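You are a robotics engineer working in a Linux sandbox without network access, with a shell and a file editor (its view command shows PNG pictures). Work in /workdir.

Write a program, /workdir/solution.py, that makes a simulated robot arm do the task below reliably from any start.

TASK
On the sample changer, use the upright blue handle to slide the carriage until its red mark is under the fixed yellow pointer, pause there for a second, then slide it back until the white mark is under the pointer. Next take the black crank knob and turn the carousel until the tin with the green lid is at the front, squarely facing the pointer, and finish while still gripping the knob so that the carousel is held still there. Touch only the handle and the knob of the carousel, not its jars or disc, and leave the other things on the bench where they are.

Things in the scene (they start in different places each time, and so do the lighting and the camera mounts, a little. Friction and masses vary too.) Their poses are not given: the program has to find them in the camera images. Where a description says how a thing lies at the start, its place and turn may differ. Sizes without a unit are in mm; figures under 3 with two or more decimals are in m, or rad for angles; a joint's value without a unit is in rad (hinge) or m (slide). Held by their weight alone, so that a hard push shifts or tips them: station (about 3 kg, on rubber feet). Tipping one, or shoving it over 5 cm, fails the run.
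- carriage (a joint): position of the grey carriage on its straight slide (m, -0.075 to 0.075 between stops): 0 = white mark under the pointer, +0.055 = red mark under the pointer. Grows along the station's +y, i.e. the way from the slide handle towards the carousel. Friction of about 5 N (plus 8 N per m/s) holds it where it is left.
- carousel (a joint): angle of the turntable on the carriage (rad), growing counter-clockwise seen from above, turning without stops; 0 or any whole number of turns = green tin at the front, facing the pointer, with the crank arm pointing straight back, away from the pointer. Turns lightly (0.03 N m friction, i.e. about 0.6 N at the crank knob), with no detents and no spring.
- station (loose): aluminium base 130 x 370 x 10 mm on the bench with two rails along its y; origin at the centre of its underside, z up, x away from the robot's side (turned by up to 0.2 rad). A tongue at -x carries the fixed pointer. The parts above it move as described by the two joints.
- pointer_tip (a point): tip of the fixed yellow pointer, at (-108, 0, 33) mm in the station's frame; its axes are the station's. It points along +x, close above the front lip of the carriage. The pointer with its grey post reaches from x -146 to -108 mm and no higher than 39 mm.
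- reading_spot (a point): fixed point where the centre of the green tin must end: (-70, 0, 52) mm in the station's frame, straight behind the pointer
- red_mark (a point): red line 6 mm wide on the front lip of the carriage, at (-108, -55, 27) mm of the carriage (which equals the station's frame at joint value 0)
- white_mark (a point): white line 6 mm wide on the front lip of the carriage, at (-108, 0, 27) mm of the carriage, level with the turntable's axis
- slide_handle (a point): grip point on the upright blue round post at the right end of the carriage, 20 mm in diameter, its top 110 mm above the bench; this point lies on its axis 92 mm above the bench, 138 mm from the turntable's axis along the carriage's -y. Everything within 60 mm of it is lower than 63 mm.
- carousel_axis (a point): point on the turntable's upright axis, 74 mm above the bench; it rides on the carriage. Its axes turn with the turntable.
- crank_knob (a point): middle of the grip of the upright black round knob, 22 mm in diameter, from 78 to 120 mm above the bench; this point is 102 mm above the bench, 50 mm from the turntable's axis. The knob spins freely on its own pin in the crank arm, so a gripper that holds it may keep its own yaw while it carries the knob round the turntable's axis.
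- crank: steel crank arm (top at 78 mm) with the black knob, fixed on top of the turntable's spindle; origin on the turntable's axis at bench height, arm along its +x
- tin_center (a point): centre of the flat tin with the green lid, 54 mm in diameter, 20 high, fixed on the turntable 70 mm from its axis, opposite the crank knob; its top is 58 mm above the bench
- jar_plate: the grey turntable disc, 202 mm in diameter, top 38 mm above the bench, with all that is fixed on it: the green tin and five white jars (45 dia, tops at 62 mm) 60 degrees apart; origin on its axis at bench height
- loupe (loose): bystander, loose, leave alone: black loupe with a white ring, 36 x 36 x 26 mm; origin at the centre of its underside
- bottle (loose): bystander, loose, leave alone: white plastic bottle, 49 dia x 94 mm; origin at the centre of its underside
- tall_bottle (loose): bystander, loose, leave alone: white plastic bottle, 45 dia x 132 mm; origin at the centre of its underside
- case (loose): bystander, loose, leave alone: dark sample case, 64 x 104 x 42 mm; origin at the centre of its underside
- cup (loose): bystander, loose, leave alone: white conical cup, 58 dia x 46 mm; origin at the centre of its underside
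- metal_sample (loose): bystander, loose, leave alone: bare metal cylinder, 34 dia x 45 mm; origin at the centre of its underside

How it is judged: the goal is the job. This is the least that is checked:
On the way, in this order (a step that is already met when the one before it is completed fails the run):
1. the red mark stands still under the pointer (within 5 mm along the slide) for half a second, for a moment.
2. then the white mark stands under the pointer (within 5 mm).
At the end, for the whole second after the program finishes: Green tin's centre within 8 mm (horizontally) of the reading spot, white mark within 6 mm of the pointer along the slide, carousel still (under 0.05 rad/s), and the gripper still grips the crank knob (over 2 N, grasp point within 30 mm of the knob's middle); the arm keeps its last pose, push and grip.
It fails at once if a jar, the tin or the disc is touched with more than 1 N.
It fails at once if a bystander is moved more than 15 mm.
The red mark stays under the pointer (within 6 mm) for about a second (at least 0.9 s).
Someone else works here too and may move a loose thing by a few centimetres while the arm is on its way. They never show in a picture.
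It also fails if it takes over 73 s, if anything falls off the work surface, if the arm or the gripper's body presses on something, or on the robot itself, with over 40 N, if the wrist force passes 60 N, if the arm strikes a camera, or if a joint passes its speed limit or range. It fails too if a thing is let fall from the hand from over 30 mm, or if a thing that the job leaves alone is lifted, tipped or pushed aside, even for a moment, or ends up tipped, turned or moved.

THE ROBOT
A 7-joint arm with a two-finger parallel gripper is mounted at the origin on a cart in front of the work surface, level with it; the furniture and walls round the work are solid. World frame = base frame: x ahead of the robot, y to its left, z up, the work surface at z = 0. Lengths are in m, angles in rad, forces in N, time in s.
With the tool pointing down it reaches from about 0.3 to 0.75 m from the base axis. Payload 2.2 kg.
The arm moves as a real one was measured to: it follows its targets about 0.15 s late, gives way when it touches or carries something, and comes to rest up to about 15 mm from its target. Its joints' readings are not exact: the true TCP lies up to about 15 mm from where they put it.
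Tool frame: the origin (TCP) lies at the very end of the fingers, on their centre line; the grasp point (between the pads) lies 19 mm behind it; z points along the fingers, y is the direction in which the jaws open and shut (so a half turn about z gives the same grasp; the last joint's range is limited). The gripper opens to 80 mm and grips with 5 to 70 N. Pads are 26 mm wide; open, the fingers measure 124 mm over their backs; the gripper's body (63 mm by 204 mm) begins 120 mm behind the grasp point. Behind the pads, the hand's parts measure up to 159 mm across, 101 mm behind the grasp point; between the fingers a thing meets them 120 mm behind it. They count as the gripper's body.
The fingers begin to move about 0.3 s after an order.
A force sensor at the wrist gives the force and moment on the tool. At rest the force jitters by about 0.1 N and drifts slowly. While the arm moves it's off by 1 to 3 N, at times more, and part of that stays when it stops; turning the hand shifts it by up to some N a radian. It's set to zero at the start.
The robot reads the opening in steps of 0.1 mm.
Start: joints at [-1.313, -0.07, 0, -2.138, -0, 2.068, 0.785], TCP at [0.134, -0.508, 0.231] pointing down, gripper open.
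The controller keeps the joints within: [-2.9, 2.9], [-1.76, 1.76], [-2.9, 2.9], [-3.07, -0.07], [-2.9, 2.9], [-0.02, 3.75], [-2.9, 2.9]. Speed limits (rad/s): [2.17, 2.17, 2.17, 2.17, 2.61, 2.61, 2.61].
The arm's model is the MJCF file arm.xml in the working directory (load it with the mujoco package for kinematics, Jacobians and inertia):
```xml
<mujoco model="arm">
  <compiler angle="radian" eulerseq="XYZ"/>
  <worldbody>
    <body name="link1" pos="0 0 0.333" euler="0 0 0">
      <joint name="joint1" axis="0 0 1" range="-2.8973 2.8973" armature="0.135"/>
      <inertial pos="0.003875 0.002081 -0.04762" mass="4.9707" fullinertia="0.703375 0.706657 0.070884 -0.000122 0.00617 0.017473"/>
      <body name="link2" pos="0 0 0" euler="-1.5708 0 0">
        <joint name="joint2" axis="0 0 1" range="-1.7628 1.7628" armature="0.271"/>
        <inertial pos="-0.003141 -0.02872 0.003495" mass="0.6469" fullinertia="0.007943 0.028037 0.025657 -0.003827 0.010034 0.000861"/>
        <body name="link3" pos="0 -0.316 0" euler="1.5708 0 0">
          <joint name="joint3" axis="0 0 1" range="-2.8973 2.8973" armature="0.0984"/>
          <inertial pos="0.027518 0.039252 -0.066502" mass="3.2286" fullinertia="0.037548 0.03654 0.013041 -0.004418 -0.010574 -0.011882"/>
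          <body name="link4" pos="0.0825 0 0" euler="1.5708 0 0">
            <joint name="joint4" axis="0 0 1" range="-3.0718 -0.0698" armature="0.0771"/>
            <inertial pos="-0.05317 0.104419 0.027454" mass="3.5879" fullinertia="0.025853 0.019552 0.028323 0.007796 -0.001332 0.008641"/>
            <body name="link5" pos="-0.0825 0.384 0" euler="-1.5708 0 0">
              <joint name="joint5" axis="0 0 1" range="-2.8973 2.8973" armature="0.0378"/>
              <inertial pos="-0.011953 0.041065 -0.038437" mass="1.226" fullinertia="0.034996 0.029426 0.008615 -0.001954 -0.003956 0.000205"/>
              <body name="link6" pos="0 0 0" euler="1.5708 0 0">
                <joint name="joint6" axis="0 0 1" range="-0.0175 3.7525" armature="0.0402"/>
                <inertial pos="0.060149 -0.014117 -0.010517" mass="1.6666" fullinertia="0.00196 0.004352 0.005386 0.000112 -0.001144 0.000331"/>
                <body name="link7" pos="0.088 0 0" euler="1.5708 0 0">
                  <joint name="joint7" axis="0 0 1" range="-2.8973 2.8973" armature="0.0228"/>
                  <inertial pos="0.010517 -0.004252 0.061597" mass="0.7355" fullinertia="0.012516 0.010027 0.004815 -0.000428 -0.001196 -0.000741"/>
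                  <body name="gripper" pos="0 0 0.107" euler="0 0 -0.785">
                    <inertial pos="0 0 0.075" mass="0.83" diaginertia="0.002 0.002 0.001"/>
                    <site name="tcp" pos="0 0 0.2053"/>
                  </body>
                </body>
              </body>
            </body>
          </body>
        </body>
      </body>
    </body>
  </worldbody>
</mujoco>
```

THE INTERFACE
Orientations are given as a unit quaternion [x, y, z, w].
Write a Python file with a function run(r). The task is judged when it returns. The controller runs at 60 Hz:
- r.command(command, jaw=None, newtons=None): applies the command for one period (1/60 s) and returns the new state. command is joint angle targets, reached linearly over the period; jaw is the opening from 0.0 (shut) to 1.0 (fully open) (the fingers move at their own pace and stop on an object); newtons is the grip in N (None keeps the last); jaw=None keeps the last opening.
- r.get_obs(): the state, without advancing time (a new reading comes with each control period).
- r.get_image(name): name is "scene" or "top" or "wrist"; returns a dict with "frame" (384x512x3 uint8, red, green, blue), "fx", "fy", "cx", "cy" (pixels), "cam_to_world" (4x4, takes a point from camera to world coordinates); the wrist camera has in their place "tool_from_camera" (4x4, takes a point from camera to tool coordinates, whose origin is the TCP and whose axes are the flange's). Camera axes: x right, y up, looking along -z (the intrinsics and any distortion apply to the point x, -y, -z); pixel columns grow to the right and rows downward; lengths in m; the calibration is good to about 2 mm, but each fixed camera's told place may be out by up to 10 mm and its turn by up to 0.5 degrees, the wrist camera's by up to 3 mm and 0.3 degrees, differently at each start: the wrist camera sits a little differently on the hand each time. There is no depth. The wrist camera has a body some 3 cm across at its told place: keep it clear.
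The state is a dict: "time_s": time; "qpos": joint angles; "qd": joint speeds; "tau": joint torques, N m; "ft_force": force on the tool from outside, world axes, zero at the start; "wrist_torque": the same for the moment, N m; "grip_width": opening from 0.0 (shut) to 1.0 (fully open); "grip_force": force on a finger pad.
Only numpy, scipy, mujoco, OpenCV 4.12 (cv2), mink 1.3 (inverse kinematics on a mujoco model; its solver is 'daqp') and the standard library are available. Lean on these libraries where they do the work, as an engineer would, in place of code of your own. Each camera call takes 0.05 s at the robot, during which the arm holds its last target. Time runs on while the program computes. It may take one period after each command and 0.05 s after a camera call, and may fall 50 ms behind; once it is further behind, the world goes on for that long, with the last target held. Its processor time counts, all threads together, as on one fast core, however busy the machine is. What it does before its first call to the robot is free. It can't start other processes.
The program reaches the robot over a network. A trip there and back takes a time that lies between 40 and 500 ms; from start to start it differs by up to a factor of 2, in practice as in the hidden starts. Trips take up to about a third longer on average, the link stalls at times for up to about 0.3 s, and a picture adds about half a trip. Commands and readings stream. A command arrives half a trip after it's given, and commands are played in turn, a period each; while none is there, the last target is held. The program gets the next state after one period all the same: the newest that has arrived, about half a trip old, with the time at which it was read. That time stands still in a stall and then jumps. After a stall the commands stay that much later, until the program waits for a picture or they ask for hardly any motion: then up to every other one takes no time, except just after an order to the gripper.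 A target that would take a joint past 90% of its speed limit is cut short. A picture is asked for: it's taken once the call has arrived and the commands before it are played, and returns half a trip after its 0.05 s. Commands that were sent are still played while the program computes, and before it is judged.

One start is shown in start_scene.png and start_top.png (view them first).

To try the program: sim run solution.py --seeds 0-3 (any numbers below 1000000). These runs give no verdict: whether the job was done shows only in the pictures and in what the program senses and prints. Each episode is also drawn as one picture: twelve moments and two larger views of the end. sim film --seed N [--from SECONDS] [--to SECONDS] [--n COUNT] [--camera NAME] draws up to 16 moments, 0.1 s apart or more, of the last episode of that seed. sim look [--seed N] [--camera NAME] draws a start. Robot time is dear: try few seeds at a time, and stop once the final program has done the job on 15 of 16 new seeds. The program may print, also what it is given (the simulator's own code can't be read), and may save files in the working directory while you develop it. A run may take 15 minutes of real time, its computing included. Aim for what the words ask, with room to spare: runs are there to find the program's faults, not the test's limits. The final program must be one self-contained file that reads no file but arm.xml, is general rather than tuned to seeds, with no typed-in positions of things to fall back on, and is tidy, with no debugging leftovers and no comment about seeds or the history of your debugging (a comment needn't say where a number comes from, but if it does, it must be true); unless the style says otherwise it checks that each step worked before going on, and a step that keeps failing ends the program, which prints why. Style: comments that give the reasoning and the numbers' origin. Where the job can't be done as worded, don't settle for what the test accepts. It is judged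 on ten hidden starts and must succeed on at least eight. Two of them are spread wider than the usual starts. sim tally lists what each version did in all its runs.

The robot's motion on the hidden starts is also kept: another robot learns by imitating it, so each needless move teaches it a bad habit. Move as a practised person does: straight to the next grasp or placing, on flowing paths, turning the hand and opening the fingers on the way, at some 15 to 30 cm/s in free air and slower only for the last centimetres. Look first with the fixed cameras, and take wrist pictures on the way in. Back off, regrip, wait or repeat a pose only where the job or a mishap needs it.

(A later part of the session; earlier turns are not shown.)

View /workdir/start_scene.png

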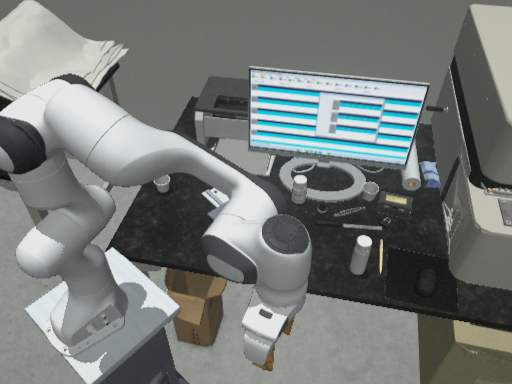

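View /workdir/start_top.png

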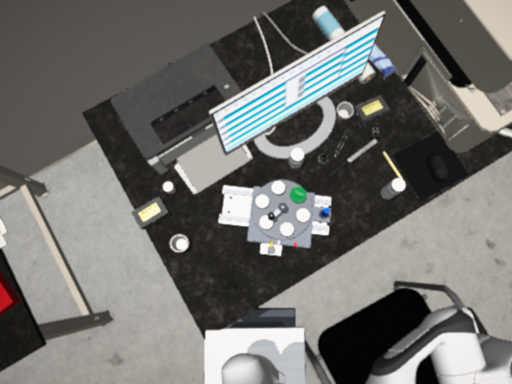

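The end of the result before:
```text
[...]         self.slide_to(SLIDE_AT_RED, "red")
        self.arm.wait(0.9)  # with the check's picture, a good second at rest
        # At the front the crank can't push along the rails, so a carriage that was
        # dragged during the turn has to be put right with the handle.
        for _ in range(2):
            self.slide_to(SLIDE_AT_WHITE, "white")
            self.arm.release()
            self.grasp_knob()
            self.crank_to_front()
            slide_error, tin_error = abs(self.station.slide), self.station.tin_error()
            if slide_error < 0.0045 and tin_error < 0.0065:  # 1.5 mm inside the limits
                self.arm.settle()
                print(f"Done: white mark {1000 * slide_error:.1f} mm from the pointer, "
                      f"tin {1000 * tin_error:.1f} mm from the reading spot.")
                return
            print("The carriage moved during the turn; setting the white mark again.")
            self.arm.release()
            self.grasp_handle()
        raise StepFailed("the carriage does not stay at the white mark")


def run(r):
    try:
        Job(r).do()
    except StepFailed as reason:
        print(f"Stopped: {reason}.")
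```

```bash
cd /workdir; PYTHONPATH=dev python - <<'E'
from ed import *
rep("BRIGHT, DARK, VIVID = range(3)  # how a part differs from what lies round it","BRIGHT, DARK, VIVID, BRIGHT_OR_DARK = range(4)  # how a part differs from what lies round it")
between("        # The disc's back and","            add(RED_MARK +",'''        back = heading(np.linspace(-0.7, 0.7, 16))  # where the disc overhangs the dark bench
        add(DISC_RADIUS * back + DISC_TOP * UP, back, BRIGHT)
        for side in (-1, 1):
            # The plate's front corners are seen against bench, tongue or floor.
            corner = np.array([PLATE_FRONT, side * PLATE_HALF_WIDTH, PLATE_TOP])
            forward, outward = np.array([-1, 0, 0]), np.array([0, side, 0])
            add(corner - np.outer(np.linspace(0.004, 0.1, 16), outward), forward, BRIGHT_OR_DARK)
            add(corner - np.outer(np.linspace(0.004, 0.04, 8), forward), outward, BRIGHT_OR_DARK)
''')
rep("[bright, -bright, vivid]","[bright, -bright, vivid, bright]")
rep("""            # Clipped, so""","""            contrast = np.where(look[..., 0] == BRIGHT_OR_DARK, np.abs(contrast), contrast)
            # Clipped, so""")
rep("""# over 1.6 pixels
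""","""# over 1.6 pixels
            drops = np.where(outline.look[:, None] == BRIGHT_OR_DARK, np.abs(drops), drops)
""")
between("# The arm acts as springs","JOINT_STIFFNESS =",'''# The arm acts as springs and dampers at the joints plus one at the flange. The gains
# are rounded from fits to logged torques, the dampings only roughly. Joints 3 and 5
# hardly move in this job, so their dampings and all of joint 5's figures are estimates.
''')
rep("ranges, set round values sampled from pictures","ranges, with a margin round the values seen in pictures")
rep("so the errors of the joint readings cancel, and it reads the slide and the\ncarousel straight off the pointer.","so the errors of the joint readings cancel, and it gives the values of the\nslide and the carousel directly.")
between("    def survey(","            if self.station:",'''    def find(self):
        for _ in range(TRIES):
            shot = self.robot.get_image("top")
            self.station = find_station(Picture(shot, np.asarray(shot["cam_to_world"])))
''')
rep("""        for _ in range(2):
""","""        for attempt in range(2):
            if attempt:
                print("The carriage moved during the turn; setting the white mark again.")
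                self.arm.release()
                self.grasp_handle()
""")
rep("""                return
            print("The carriage moved during the turn; setting the white mark again.")
            self.arm.release()
            self.grasp_handle()
""","""                return
""")
E
python dev/stress.py 2 &
for s in $(seq 40 99); do p=$(sim look --seed $s --camera top | awk '{print $2}'); mv $p dev/tops/$s.png; done; wait
python - <<'E'
import sys;sys.path[:0]=['.','dev']
from vis import *
for f in sorted(glob.glob('dev/run_*.pkl')):
    log,ims,looks=pickle.load(open(f,'rb'));o=[]
    for i,g,t in looks:
        p=wp(*ims[i][1:3]);t=p.locate(S.Station(**g));s=p.read_slide(t);o.append(('-' if s is None else '%.1f'%(s*1e3))+'(%.2f)'%p.refine(t)[1])
    print(*o)
top=ims[0][1];R=[]
for f in sorted(glob.glob('dev/tops/*.png')):
    s=S.find_station(S.Picture({**top,'frame':cv2.imread(f)[...,::-1]},top['cam_to_world']))
    if s is None:print('NONE',f)
    else:R.append(np.r_[int(f[-6:-4]),(s.origin-s.slide*s.rail)[:2],s.yaw,abs(s.turn),s.slide])
R=np.array(R);print(len(R),R.min(0),R.max(0));print(R[np.argsort(-R[:,1]*.862-R[:,2]*.507)[:4]])
E
```

```text
none move 4 [0.0578 0.0308 0.0023] 0.016 -0.059
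Counter({('move', 'ok'): 157, ('turn', 'ok'): 79, ('small', 'ok'): 79, ('far', 'none'): 79, ('move', 'none'): 1}) 0.3731272929999996
-51.7(0.95) -(0.95) 54.3(0.96) -1.5(0.89) -0.8(0.90) -(0.90) -(0.88) -0.9(0.81)
Traceback (most recent call last):
  File "<stdin>", line 6, in <module>
  File "/workdir/solution.py", line 371, in read_slide
    level = station.to_world(POINTER_Z * UP)
            ^^^^^^^^^^^^^^^^
AttributeError: 'NoneType' object has no attribute 'to_world'
```

```bash
cd /workdir; python - <<'E'
import sys;sys.path[:0]=['.','dev']
from vis import *
for f in sorted(glob.glob('dev/run_*.pkl')):
    log,ims,looks=pickle.load(open(f,'rb'));o=[]
    for i,g,t0 in looks:
        p=wp(*ims[i][1:3]);t=p.locate(S.Station(**g))
        if t is None:o.append('NONE[guess off by yaw %.2f turn %.2f]'%(g['yaw']-t0['yaw'],g['turn']-t0['turn']));continue
        s=p.read_slide(t);o.append(('-' if s is None else '%.1f'%(s*1e3))+'(%.2f)'%p.refine(t)[1])
    print(*o)
top=ims[0][1];R=[]
for f in sorted(glob.glob('dev/tops/*.png')):
    s=S.find_station(S.Picture({**top,'frame':cv2.imread(f)[...,::-1]},top['cam_to_world']))
    if s is None:print('NONE',f)
    else:R.append(np.r_[int(f[-6:-4]),(s.origin-s.slide*s.rail)[:2],s.yaw,abs(s.turn),s.slide])
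R=np.array(R);print(len(R),R.min(0),R.max(0));print(R[np.argsort(-R[:,1]*.862-R[:,2]*.507)[:4]])
E
```

```text
-51.7(0.95) -(0.95) 54.3(0.96) -1.5(0.89) -0.8(0.90) -(0.90) -(0.88) -0.9(0.81)
-25.1(0.95) -24.1(0.87) 54.5(0.85) -1.5(0.83) -1.3(0.93) -1.3(0.88) -1.2(0.91) -1.3(0.87) -1.3(0.87) NONE[guess off by yaw 0.12 turn -0.13] -1.1(0.87)
-25.2(0.93) -(0.91) 53.8(0.91) 1.5(0.89) 1.1(0.91) 1.0(0.91) 1.1(0.89) 1.5(0.86)
-51.4(0.96) -(0.98) 53.7(0.96) 1.4(0.96) -(0.90) -(0.89) -(0.88) 1.4(0.84)
-(0.90) -(0.87) 54.8(0.91) 1.4(0.87) -(0.88) -(0.89) -(0.88) 0.9(0.75)
-36.3(0.96) -(0.91) -36.3(0.93) -(0.89) 53.6(0.88) 1.6(0.87) 1.0(0.96) 0.8(0.90) 0.8(0.94) 1.1(0.86)
-52.2(0.93) -(0.92) 54.6(0.93) 0.4(0.93) 0.0(0.86) -0.0(0.89) 0.3(0.84)
-(0.96) -(0.93) 54.0(0.91) 0.8(0.89) 0.8(0.93) -(0.89) 0.7(0.84)
-35.9(0.96) -(0.95) 54.5(0.96) 0.4(0.93) 0.4(0.94) -(0.90) 0.1(0.75) 0.2(0.80)
-15.8(0.95) -16.0(0.94) 55.2(0.91) 0.5(0.92) 0.3(0.97) 0.1(0.82) 0.2(0.84)
-(0.98) -(0.95) -(0.97) -(0.98) 53.9(0.96) 7.4(0.89) 7.3(0.93) 7.6(0.91) -(0.90) 7.4(0.81) 6.7(0.95) 6.7(0.89) -0.3(0.91) -0.5(0.93) -0.9(0.95) -0.3(0.82)
84 [10.      0.4645 -0.2527 -0.3223  0.7922 -0.0649] [99.      0.5588  0.0358  0.26    3.1289 -0.0156]
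[[82.      0.5339 -0.0092  0.177   1.005  -0.0453]
 [97.      0.5233 -0.0097  0.1864  1.9888 -0.0582]
 [78.      0.4934  0.0358  0.1245  2.8451 -0.0485]
 [96.      0.5423 -0.0738 -0.1977  2.5071 -0.0507]]
```

```bash
cd /workdir; PYTHONPATH=dev python - <<'E'
from ed import *
rep("None, 0.45","None, 0.55  # true fits were seen to score 0.75 and more")
rep("share > 0.6:","share > 0.7:")
E
S=$(python - <<'E'
import sys;sys.path[:0]=['.','dev']
from vis import *
top=pickle.load(open(sorted(glob.glob('dev/run_*.pkl'))[-1],'rb'))[1][0][1];R=[]
for k in range(40,100):
    s=S.find_station(S.Picture({**top,'frame':cv2.imread(f'dev/tops/{k}.png')[...,::-1]},top['cam_to_world']));R.append(np.r_[k,(s.origin-s.slide*s.rail)[:2],s.yaw,np.linalg.norm(s.handle())])
R=np.array(R);o=[82,78]+[int(R[i,0]) for i in (R[:,2].argmin(),R[:,3].argmin(),R[:,3].argmax(),R[:,1].argmin(),R[:,4].argmax())]+[97]
print(*list(dict.fromkeys(o))[:6])
E
); echo $S; for s in $S; do sim run solution.py --seeds $s; done
```

```text
82 78 67 40 73 48
seed 82: ran (17.84 s, 0.06 s of it while the program computed)
  peaks (forces smoothed over 0.04 s; joint_speed as a share of its limit): {'wrist_N': 7.39, 'joint_speed': 0.47}; upsets: ['station was moved 34 mm at 2.5 s']
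  printed:
    Done: white mark 0.5 mm from the pointer, tin 0.8 mm from the reading spot.
seed 82 drawn, picture: /workdir/pics/film_16_82.png
1 run
seed 78: ran (18.68 s, 0.07 s of it while the program computed)
  peaks (forces smoothed over 0.04 s; joint_speed as a share of its limit): {'wrist_N': 7.49, 'joint_speed': 0.43}; upsets: ['station was moved 18 mm at 2.4 s']
  printed:
    Done: white mark 0.7 mm from the pointer, tin 0.1 mm from the reading spot.
seed 78 drawn, picture: /workdir/pics/film_17_78.png
1 run
seed 67: ran (18.42 s)
  peaks (forces smoothed over 0.04 s; joint_speed as a share of its limit): {'wrist_N': 8.01, 'joint_speed': 0.53}
  printed:
    Done: white mark 0.7 mm from the pointer, tin 1.1 mm from the reading spot.
seed 67 drawn, picture: /workdir/pics/film_18_67.png
1 run
seed 40: ran (16.5 s)
  peaks (forces smoothed over 0.04 s; joint_speed as a share of its limit): {'wrist_N': 7.65, 'joint_speed': 0.5}
  printed:
    Done: white mark 0.8 mm from the pointer, tin 1.3 mm from the reading spot.
seed 40 drawn, picture: /workdir/pics/film_19_40.png
1 run
seed 73: ran (18.17 s)
  peaks (forces smoothed over 0.04 s; joint_speed as a share of its limit): {'wrist_N': 7.33, 'joint_speed': 0.56}
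  printed:
    Done: white mark 0.4 mm from the pointer, tin 1.7 mm from the reading spot.
seed 73 drawn, picture: /workdir/pics/film_20_73.png
1 run
seed 48: ran (17.76 s)
  peaks (forces smoothed over 0.04 s; joint_speed as a share of its limit): {'wrist_N': 8.03, 'joint_speed': 0.54}; upsets: ['station was moved 16 mm at 2.2 s']
  printed:
    Done: white mark 1.0 mm from the pointer, tin 0.9 mm from the reading spot.
seed 48 drawn, picture: /workdir/pics/film_21_48.png
1 run
```

```bash
cd /workdir; sim run solution.py --seeds 500-509; sim tally; python - <<'E'
import cv2,glob,numpy as np,os
o=[]
for s in [82,78,67,40,73,48]+list(range(500,510)):
    im=cv2.imread(max(glob.glob(f'pics/film_*_{s}.png'),key=os.path.getmtime))[675:1075,:400].copy();cv2.putText(im,str(s),(5,25),0,.8,(0,255,255),2);o.append(im)
cv2.imwrite('dev/a.png',np.vstack([np.hstack(o[i:i+4]) for i in range(0,16,4)]))
E
p=$(sim film --seed 82 --from 6.4 --to 10.15 --n 16 --camera wrist | awk '{print $2}'); cp $p dev/b.png
```

View /workdir/dev/a.png

View /workdir/dev/b.png

```text
seed 500: ran (18.91 s, 0.06 s of it while the program computed)
  peaks (forces smoothed over 0.04 s; joint_speed as a share of its limit): {'wrist_N': 7.43, 'joint_speed': 0.5}; upsets: ['station was moved 22 mm at 3.9 s']
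  printed:
    Done: white mark 1.0 mm from the pointer, tin 0.5 mm from the reading spot.
seed 501: ran (17.19 s, 0.06 s of it while the program computed)
  peaks (forces smoothed over 0.04 s; joint_speed as a share of its limit): {'wrist_N': 7.32, 'joint_speed': 0.53}
  printed:
    Done: white mark 0.8 mm from the pointer, tin 1.0 mm from the reading spot.
seed 502: ran (18.46 s, 0.07 s of it while the program computed)
  peaks (forces smoothed over 0.04 s; joint_speed as a share of its limit): {'wrist_N': 7.37, 'joint_speed': 0.52}; upsets: ['station was moved 20 mm at 2.3 s']
  printed:
    Done: white mark 1.3 mm from the pointer, tin 2.7 mm from the reading spot.
seed 503: ran (17.6 s)
  peaks (forces smoothed over 0.04 s; joint_speed as a share of its limit): {'wrist_N': 7.31, 'joint_speed': 0.54}
  printed:
    Done: white mark 0.8 mm from the pointer, tin 0.3 mm from the reading spot.
seed 504: ran (18.17 s)
  peaks (forces smoothed over 0.04 s; joint_speed as a share of its limit): {'wrist_N': 7.29, 'joint_speed': 0.53}
  printed:
    Done: white mark 1.3 mm from the pointer, tin 0.2 mm from the reading spot.
seed 505: ran (19.15 s, 0.05 s of it while the program computed)
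  peaks (forces smoothed over 0.04 s; joint_speed as a share of its limit): {'wrist_N': 7.83, 'joint_speed': 0.54}
  printed:
    Done: white mark 0.1 mm from the pointer, tin 1.5 mm from the reading spot.
seed 506: ran (19.24 s, 0.07 s of it while the program computed)
  peaks (forces smoothed over 0.04 s; joint_speed as a share of its limit): {'wrist_N': 7.35, 'joint_speed': 0.53}; upsets: ['station was moved 34 mm at 2.6 s']
  printed:
    Done: white mark 1.0 mm from the pointer, tin 2.4 mm from the reading spot.
seed 507: ran (18.57 s, 0.07 s of it while the program computed)
  peaks (forces smoothed over 0.04 s; joint_speed as a share of its limit): {'wrist_N': 7.49, 'joint_speed': 0.53}
  printed:
    Done: white mark 1.0 mm from the pointer, tin 3.3 mm from the reading spot.
seed 508: ran (10.76 s, 1.37 s of it while the program computed)
  peaks (forces smoothed over 0.04 s; joint_speed as a share of its limit): {'wrist_N': 14.93, 'joint_speed': 0.56}; upsets: ['station was moved 34 mm at 6.4 s']
  printed:
    Stopped: the wrist camera can't confirm where the red mark is.
seed 509: ran (17.57 s)
  peaks (forces smoothed over 0.04 s; joint_speed as a share of its limit): {'wrist_N': 7.31, 'joint_speed': 0.51}
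  printed:
    Done: white mark 0.3 mm from the pointer, tin 0.7 mm from the reading spot.
seed 500 drawn, picture: /workdir/pics/film_31_500.png
seed 501 drawn, picture: /workdir/pics/film_31_501.png
seed 502 drawn, picture: /workdir/pics/film_31_502.png
seed 503 drawn, picture: /workdir/pics/film_31_503.png
seed 504 drawn, picture: /workdir/pics/film_31_504.png
seed 505 drawn, picture: /workdir/pics/film_31_505.png
seed 506 drawn, picture: /workdir/pics/film_31_506.png
seed 507 drawn, picture: /workdir/pics/film_31_507.png
seed 508 drawn, picture: /workdir/pics/film_31_508.png
seed 509 drawn, picture: /workdir/pics/film_31_509.png
10 run
version 1, dev/grab.py: 2 runs, on seeds 0-1; peak wrist force 0 N, highest fall 0 mm, largest shift of a thing to be left alone 0 mm
version 2, dev/explore.py: 2 runs, on seeds 14-15; peak wrist force 1 N, highest fall 0 mm, largest shift of a thing to be left alone 0 mm
version 3, dev/logged.py: 2 runs, on seeds 0-1; peak wrist force 9 N, highest fall 0 mm, largest shift of a thing to be left alone 0 mm
version 4, dev/logged.py: 4 runs, on seeds 0-3; peak wrist force 8 N, highest fall 0 mm, largest shift of a thing to be left alone 0 mm
version 5, dev/logged.py: 4 runs, on seeds 4-7; peak wrist force 8 N, highest fall 0 mm, largest shift of a thing to be left alone 0 mm
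version 6, dev/faulty.py: 1 runs, on seeds 28; peak wrist force 25 N, highest fall 0 mm, largest shift of a thing to be left alone 0 mm
version 7, solution.py as it stands: 16 runs, on seeds 40,48,67,73,78,82,500-509; peak wrist force 15 N, highest fall 0 mm, largest shift of a thing to be left alone 0 mm
```

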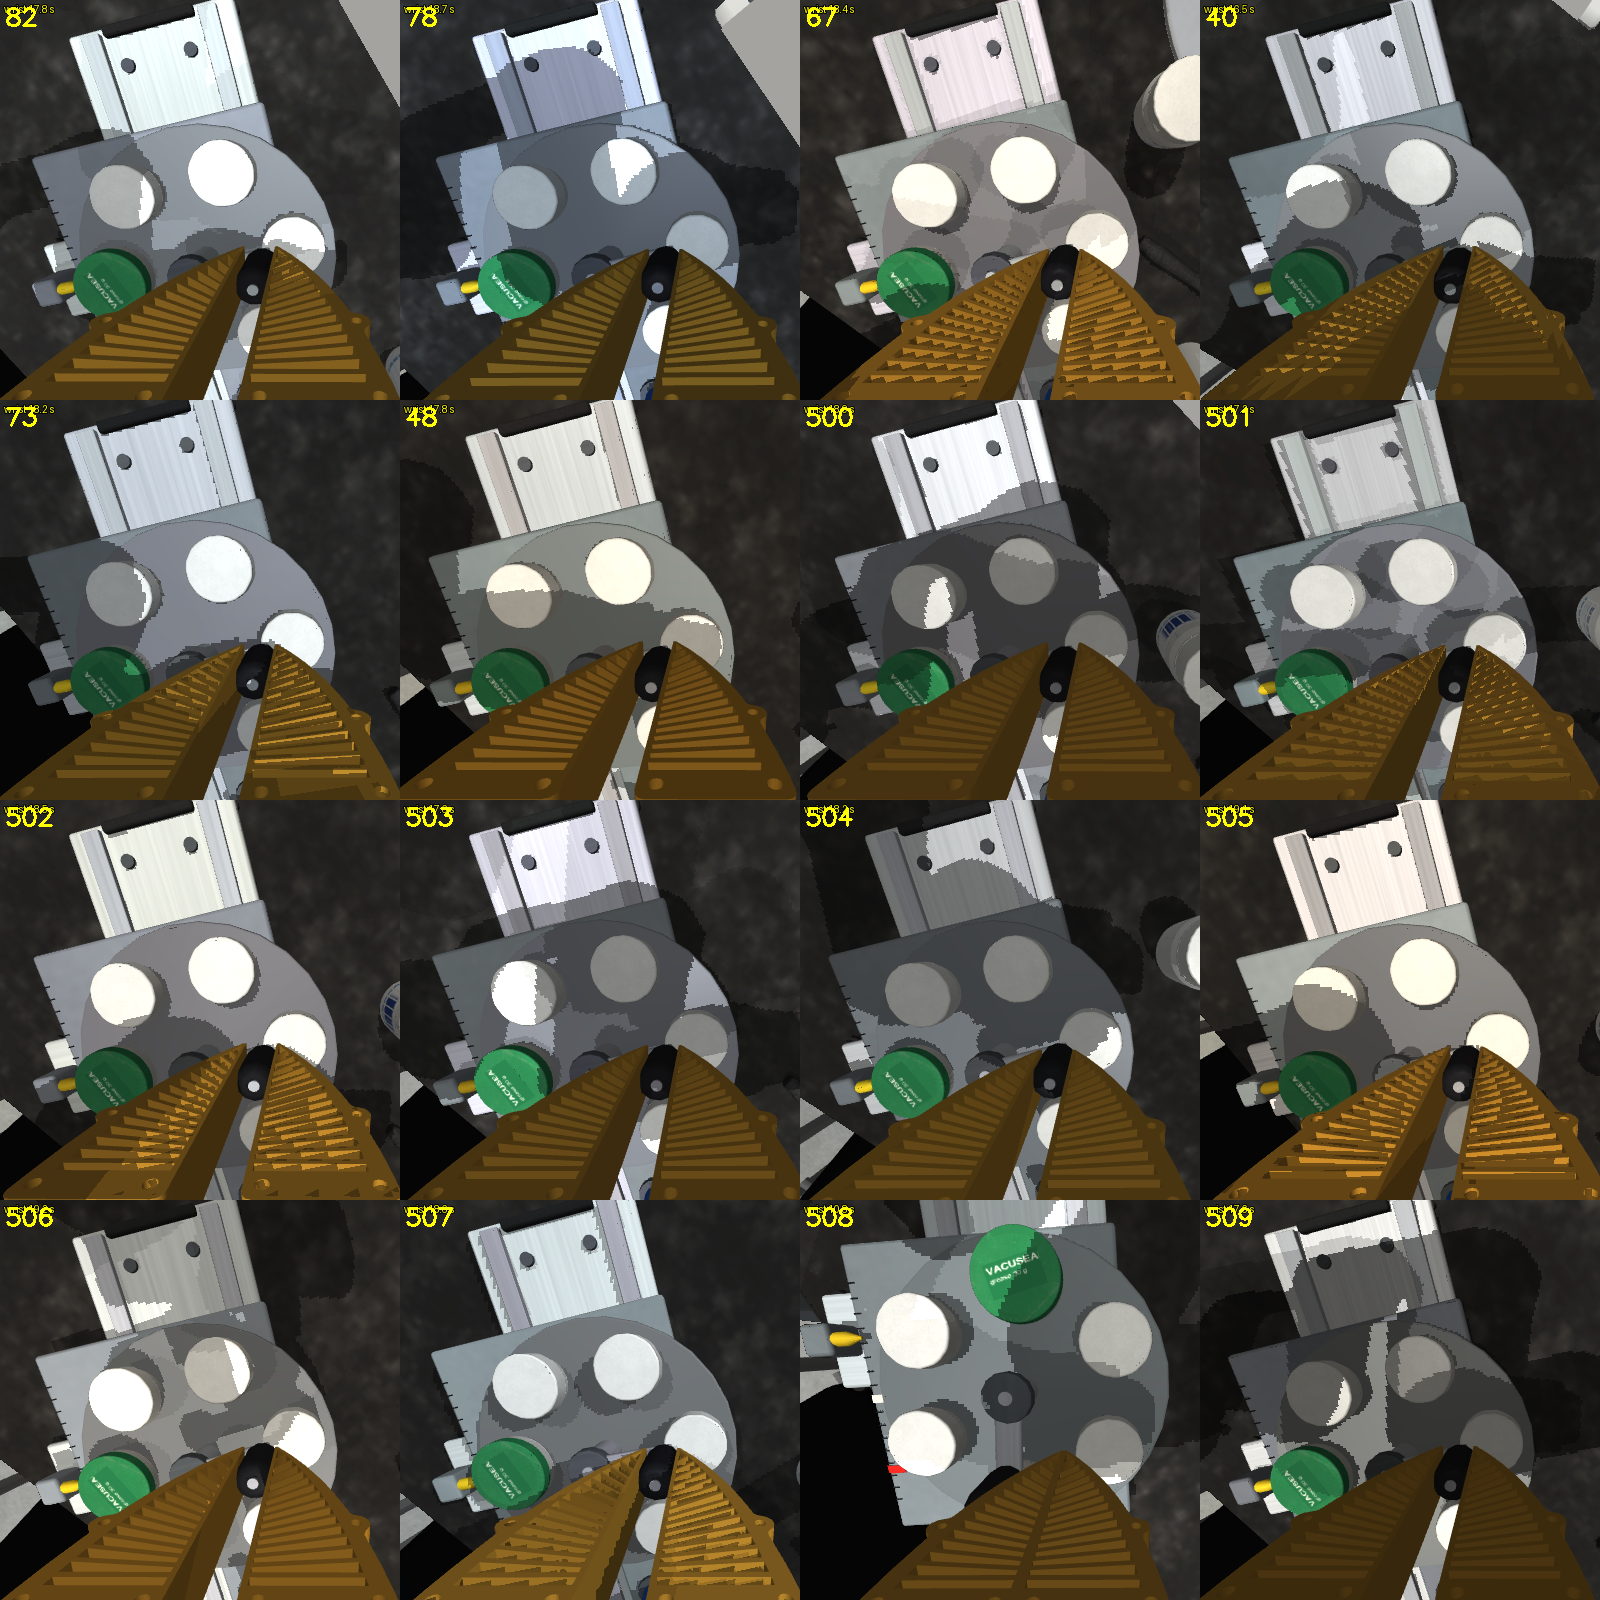

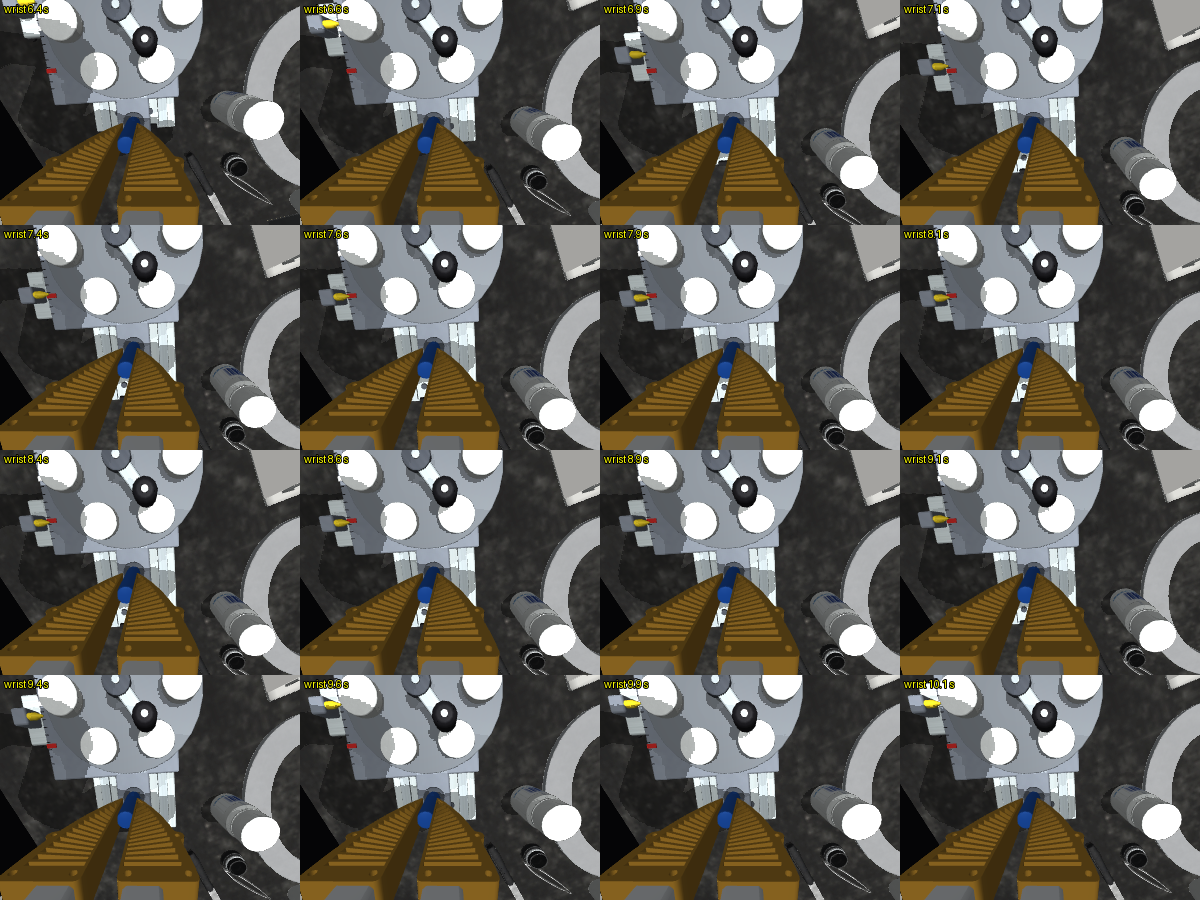

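```bash
cd /workdir; p=$(sim film --seed 508 --from 5.2 --to 8.2 --n 16 --camera wrist | awk '{print $2}'); cp $p dev/b.png
```

View /workdir/dev/b.png

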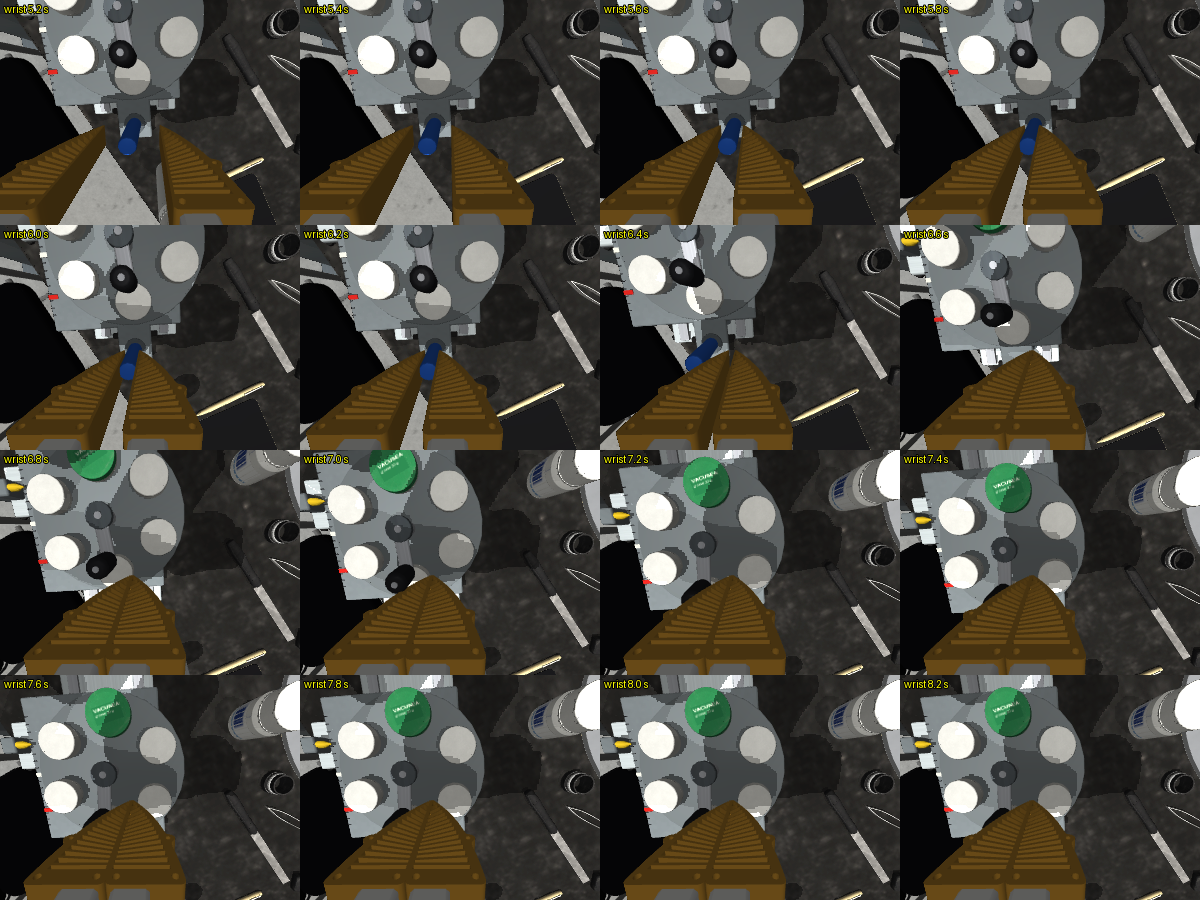

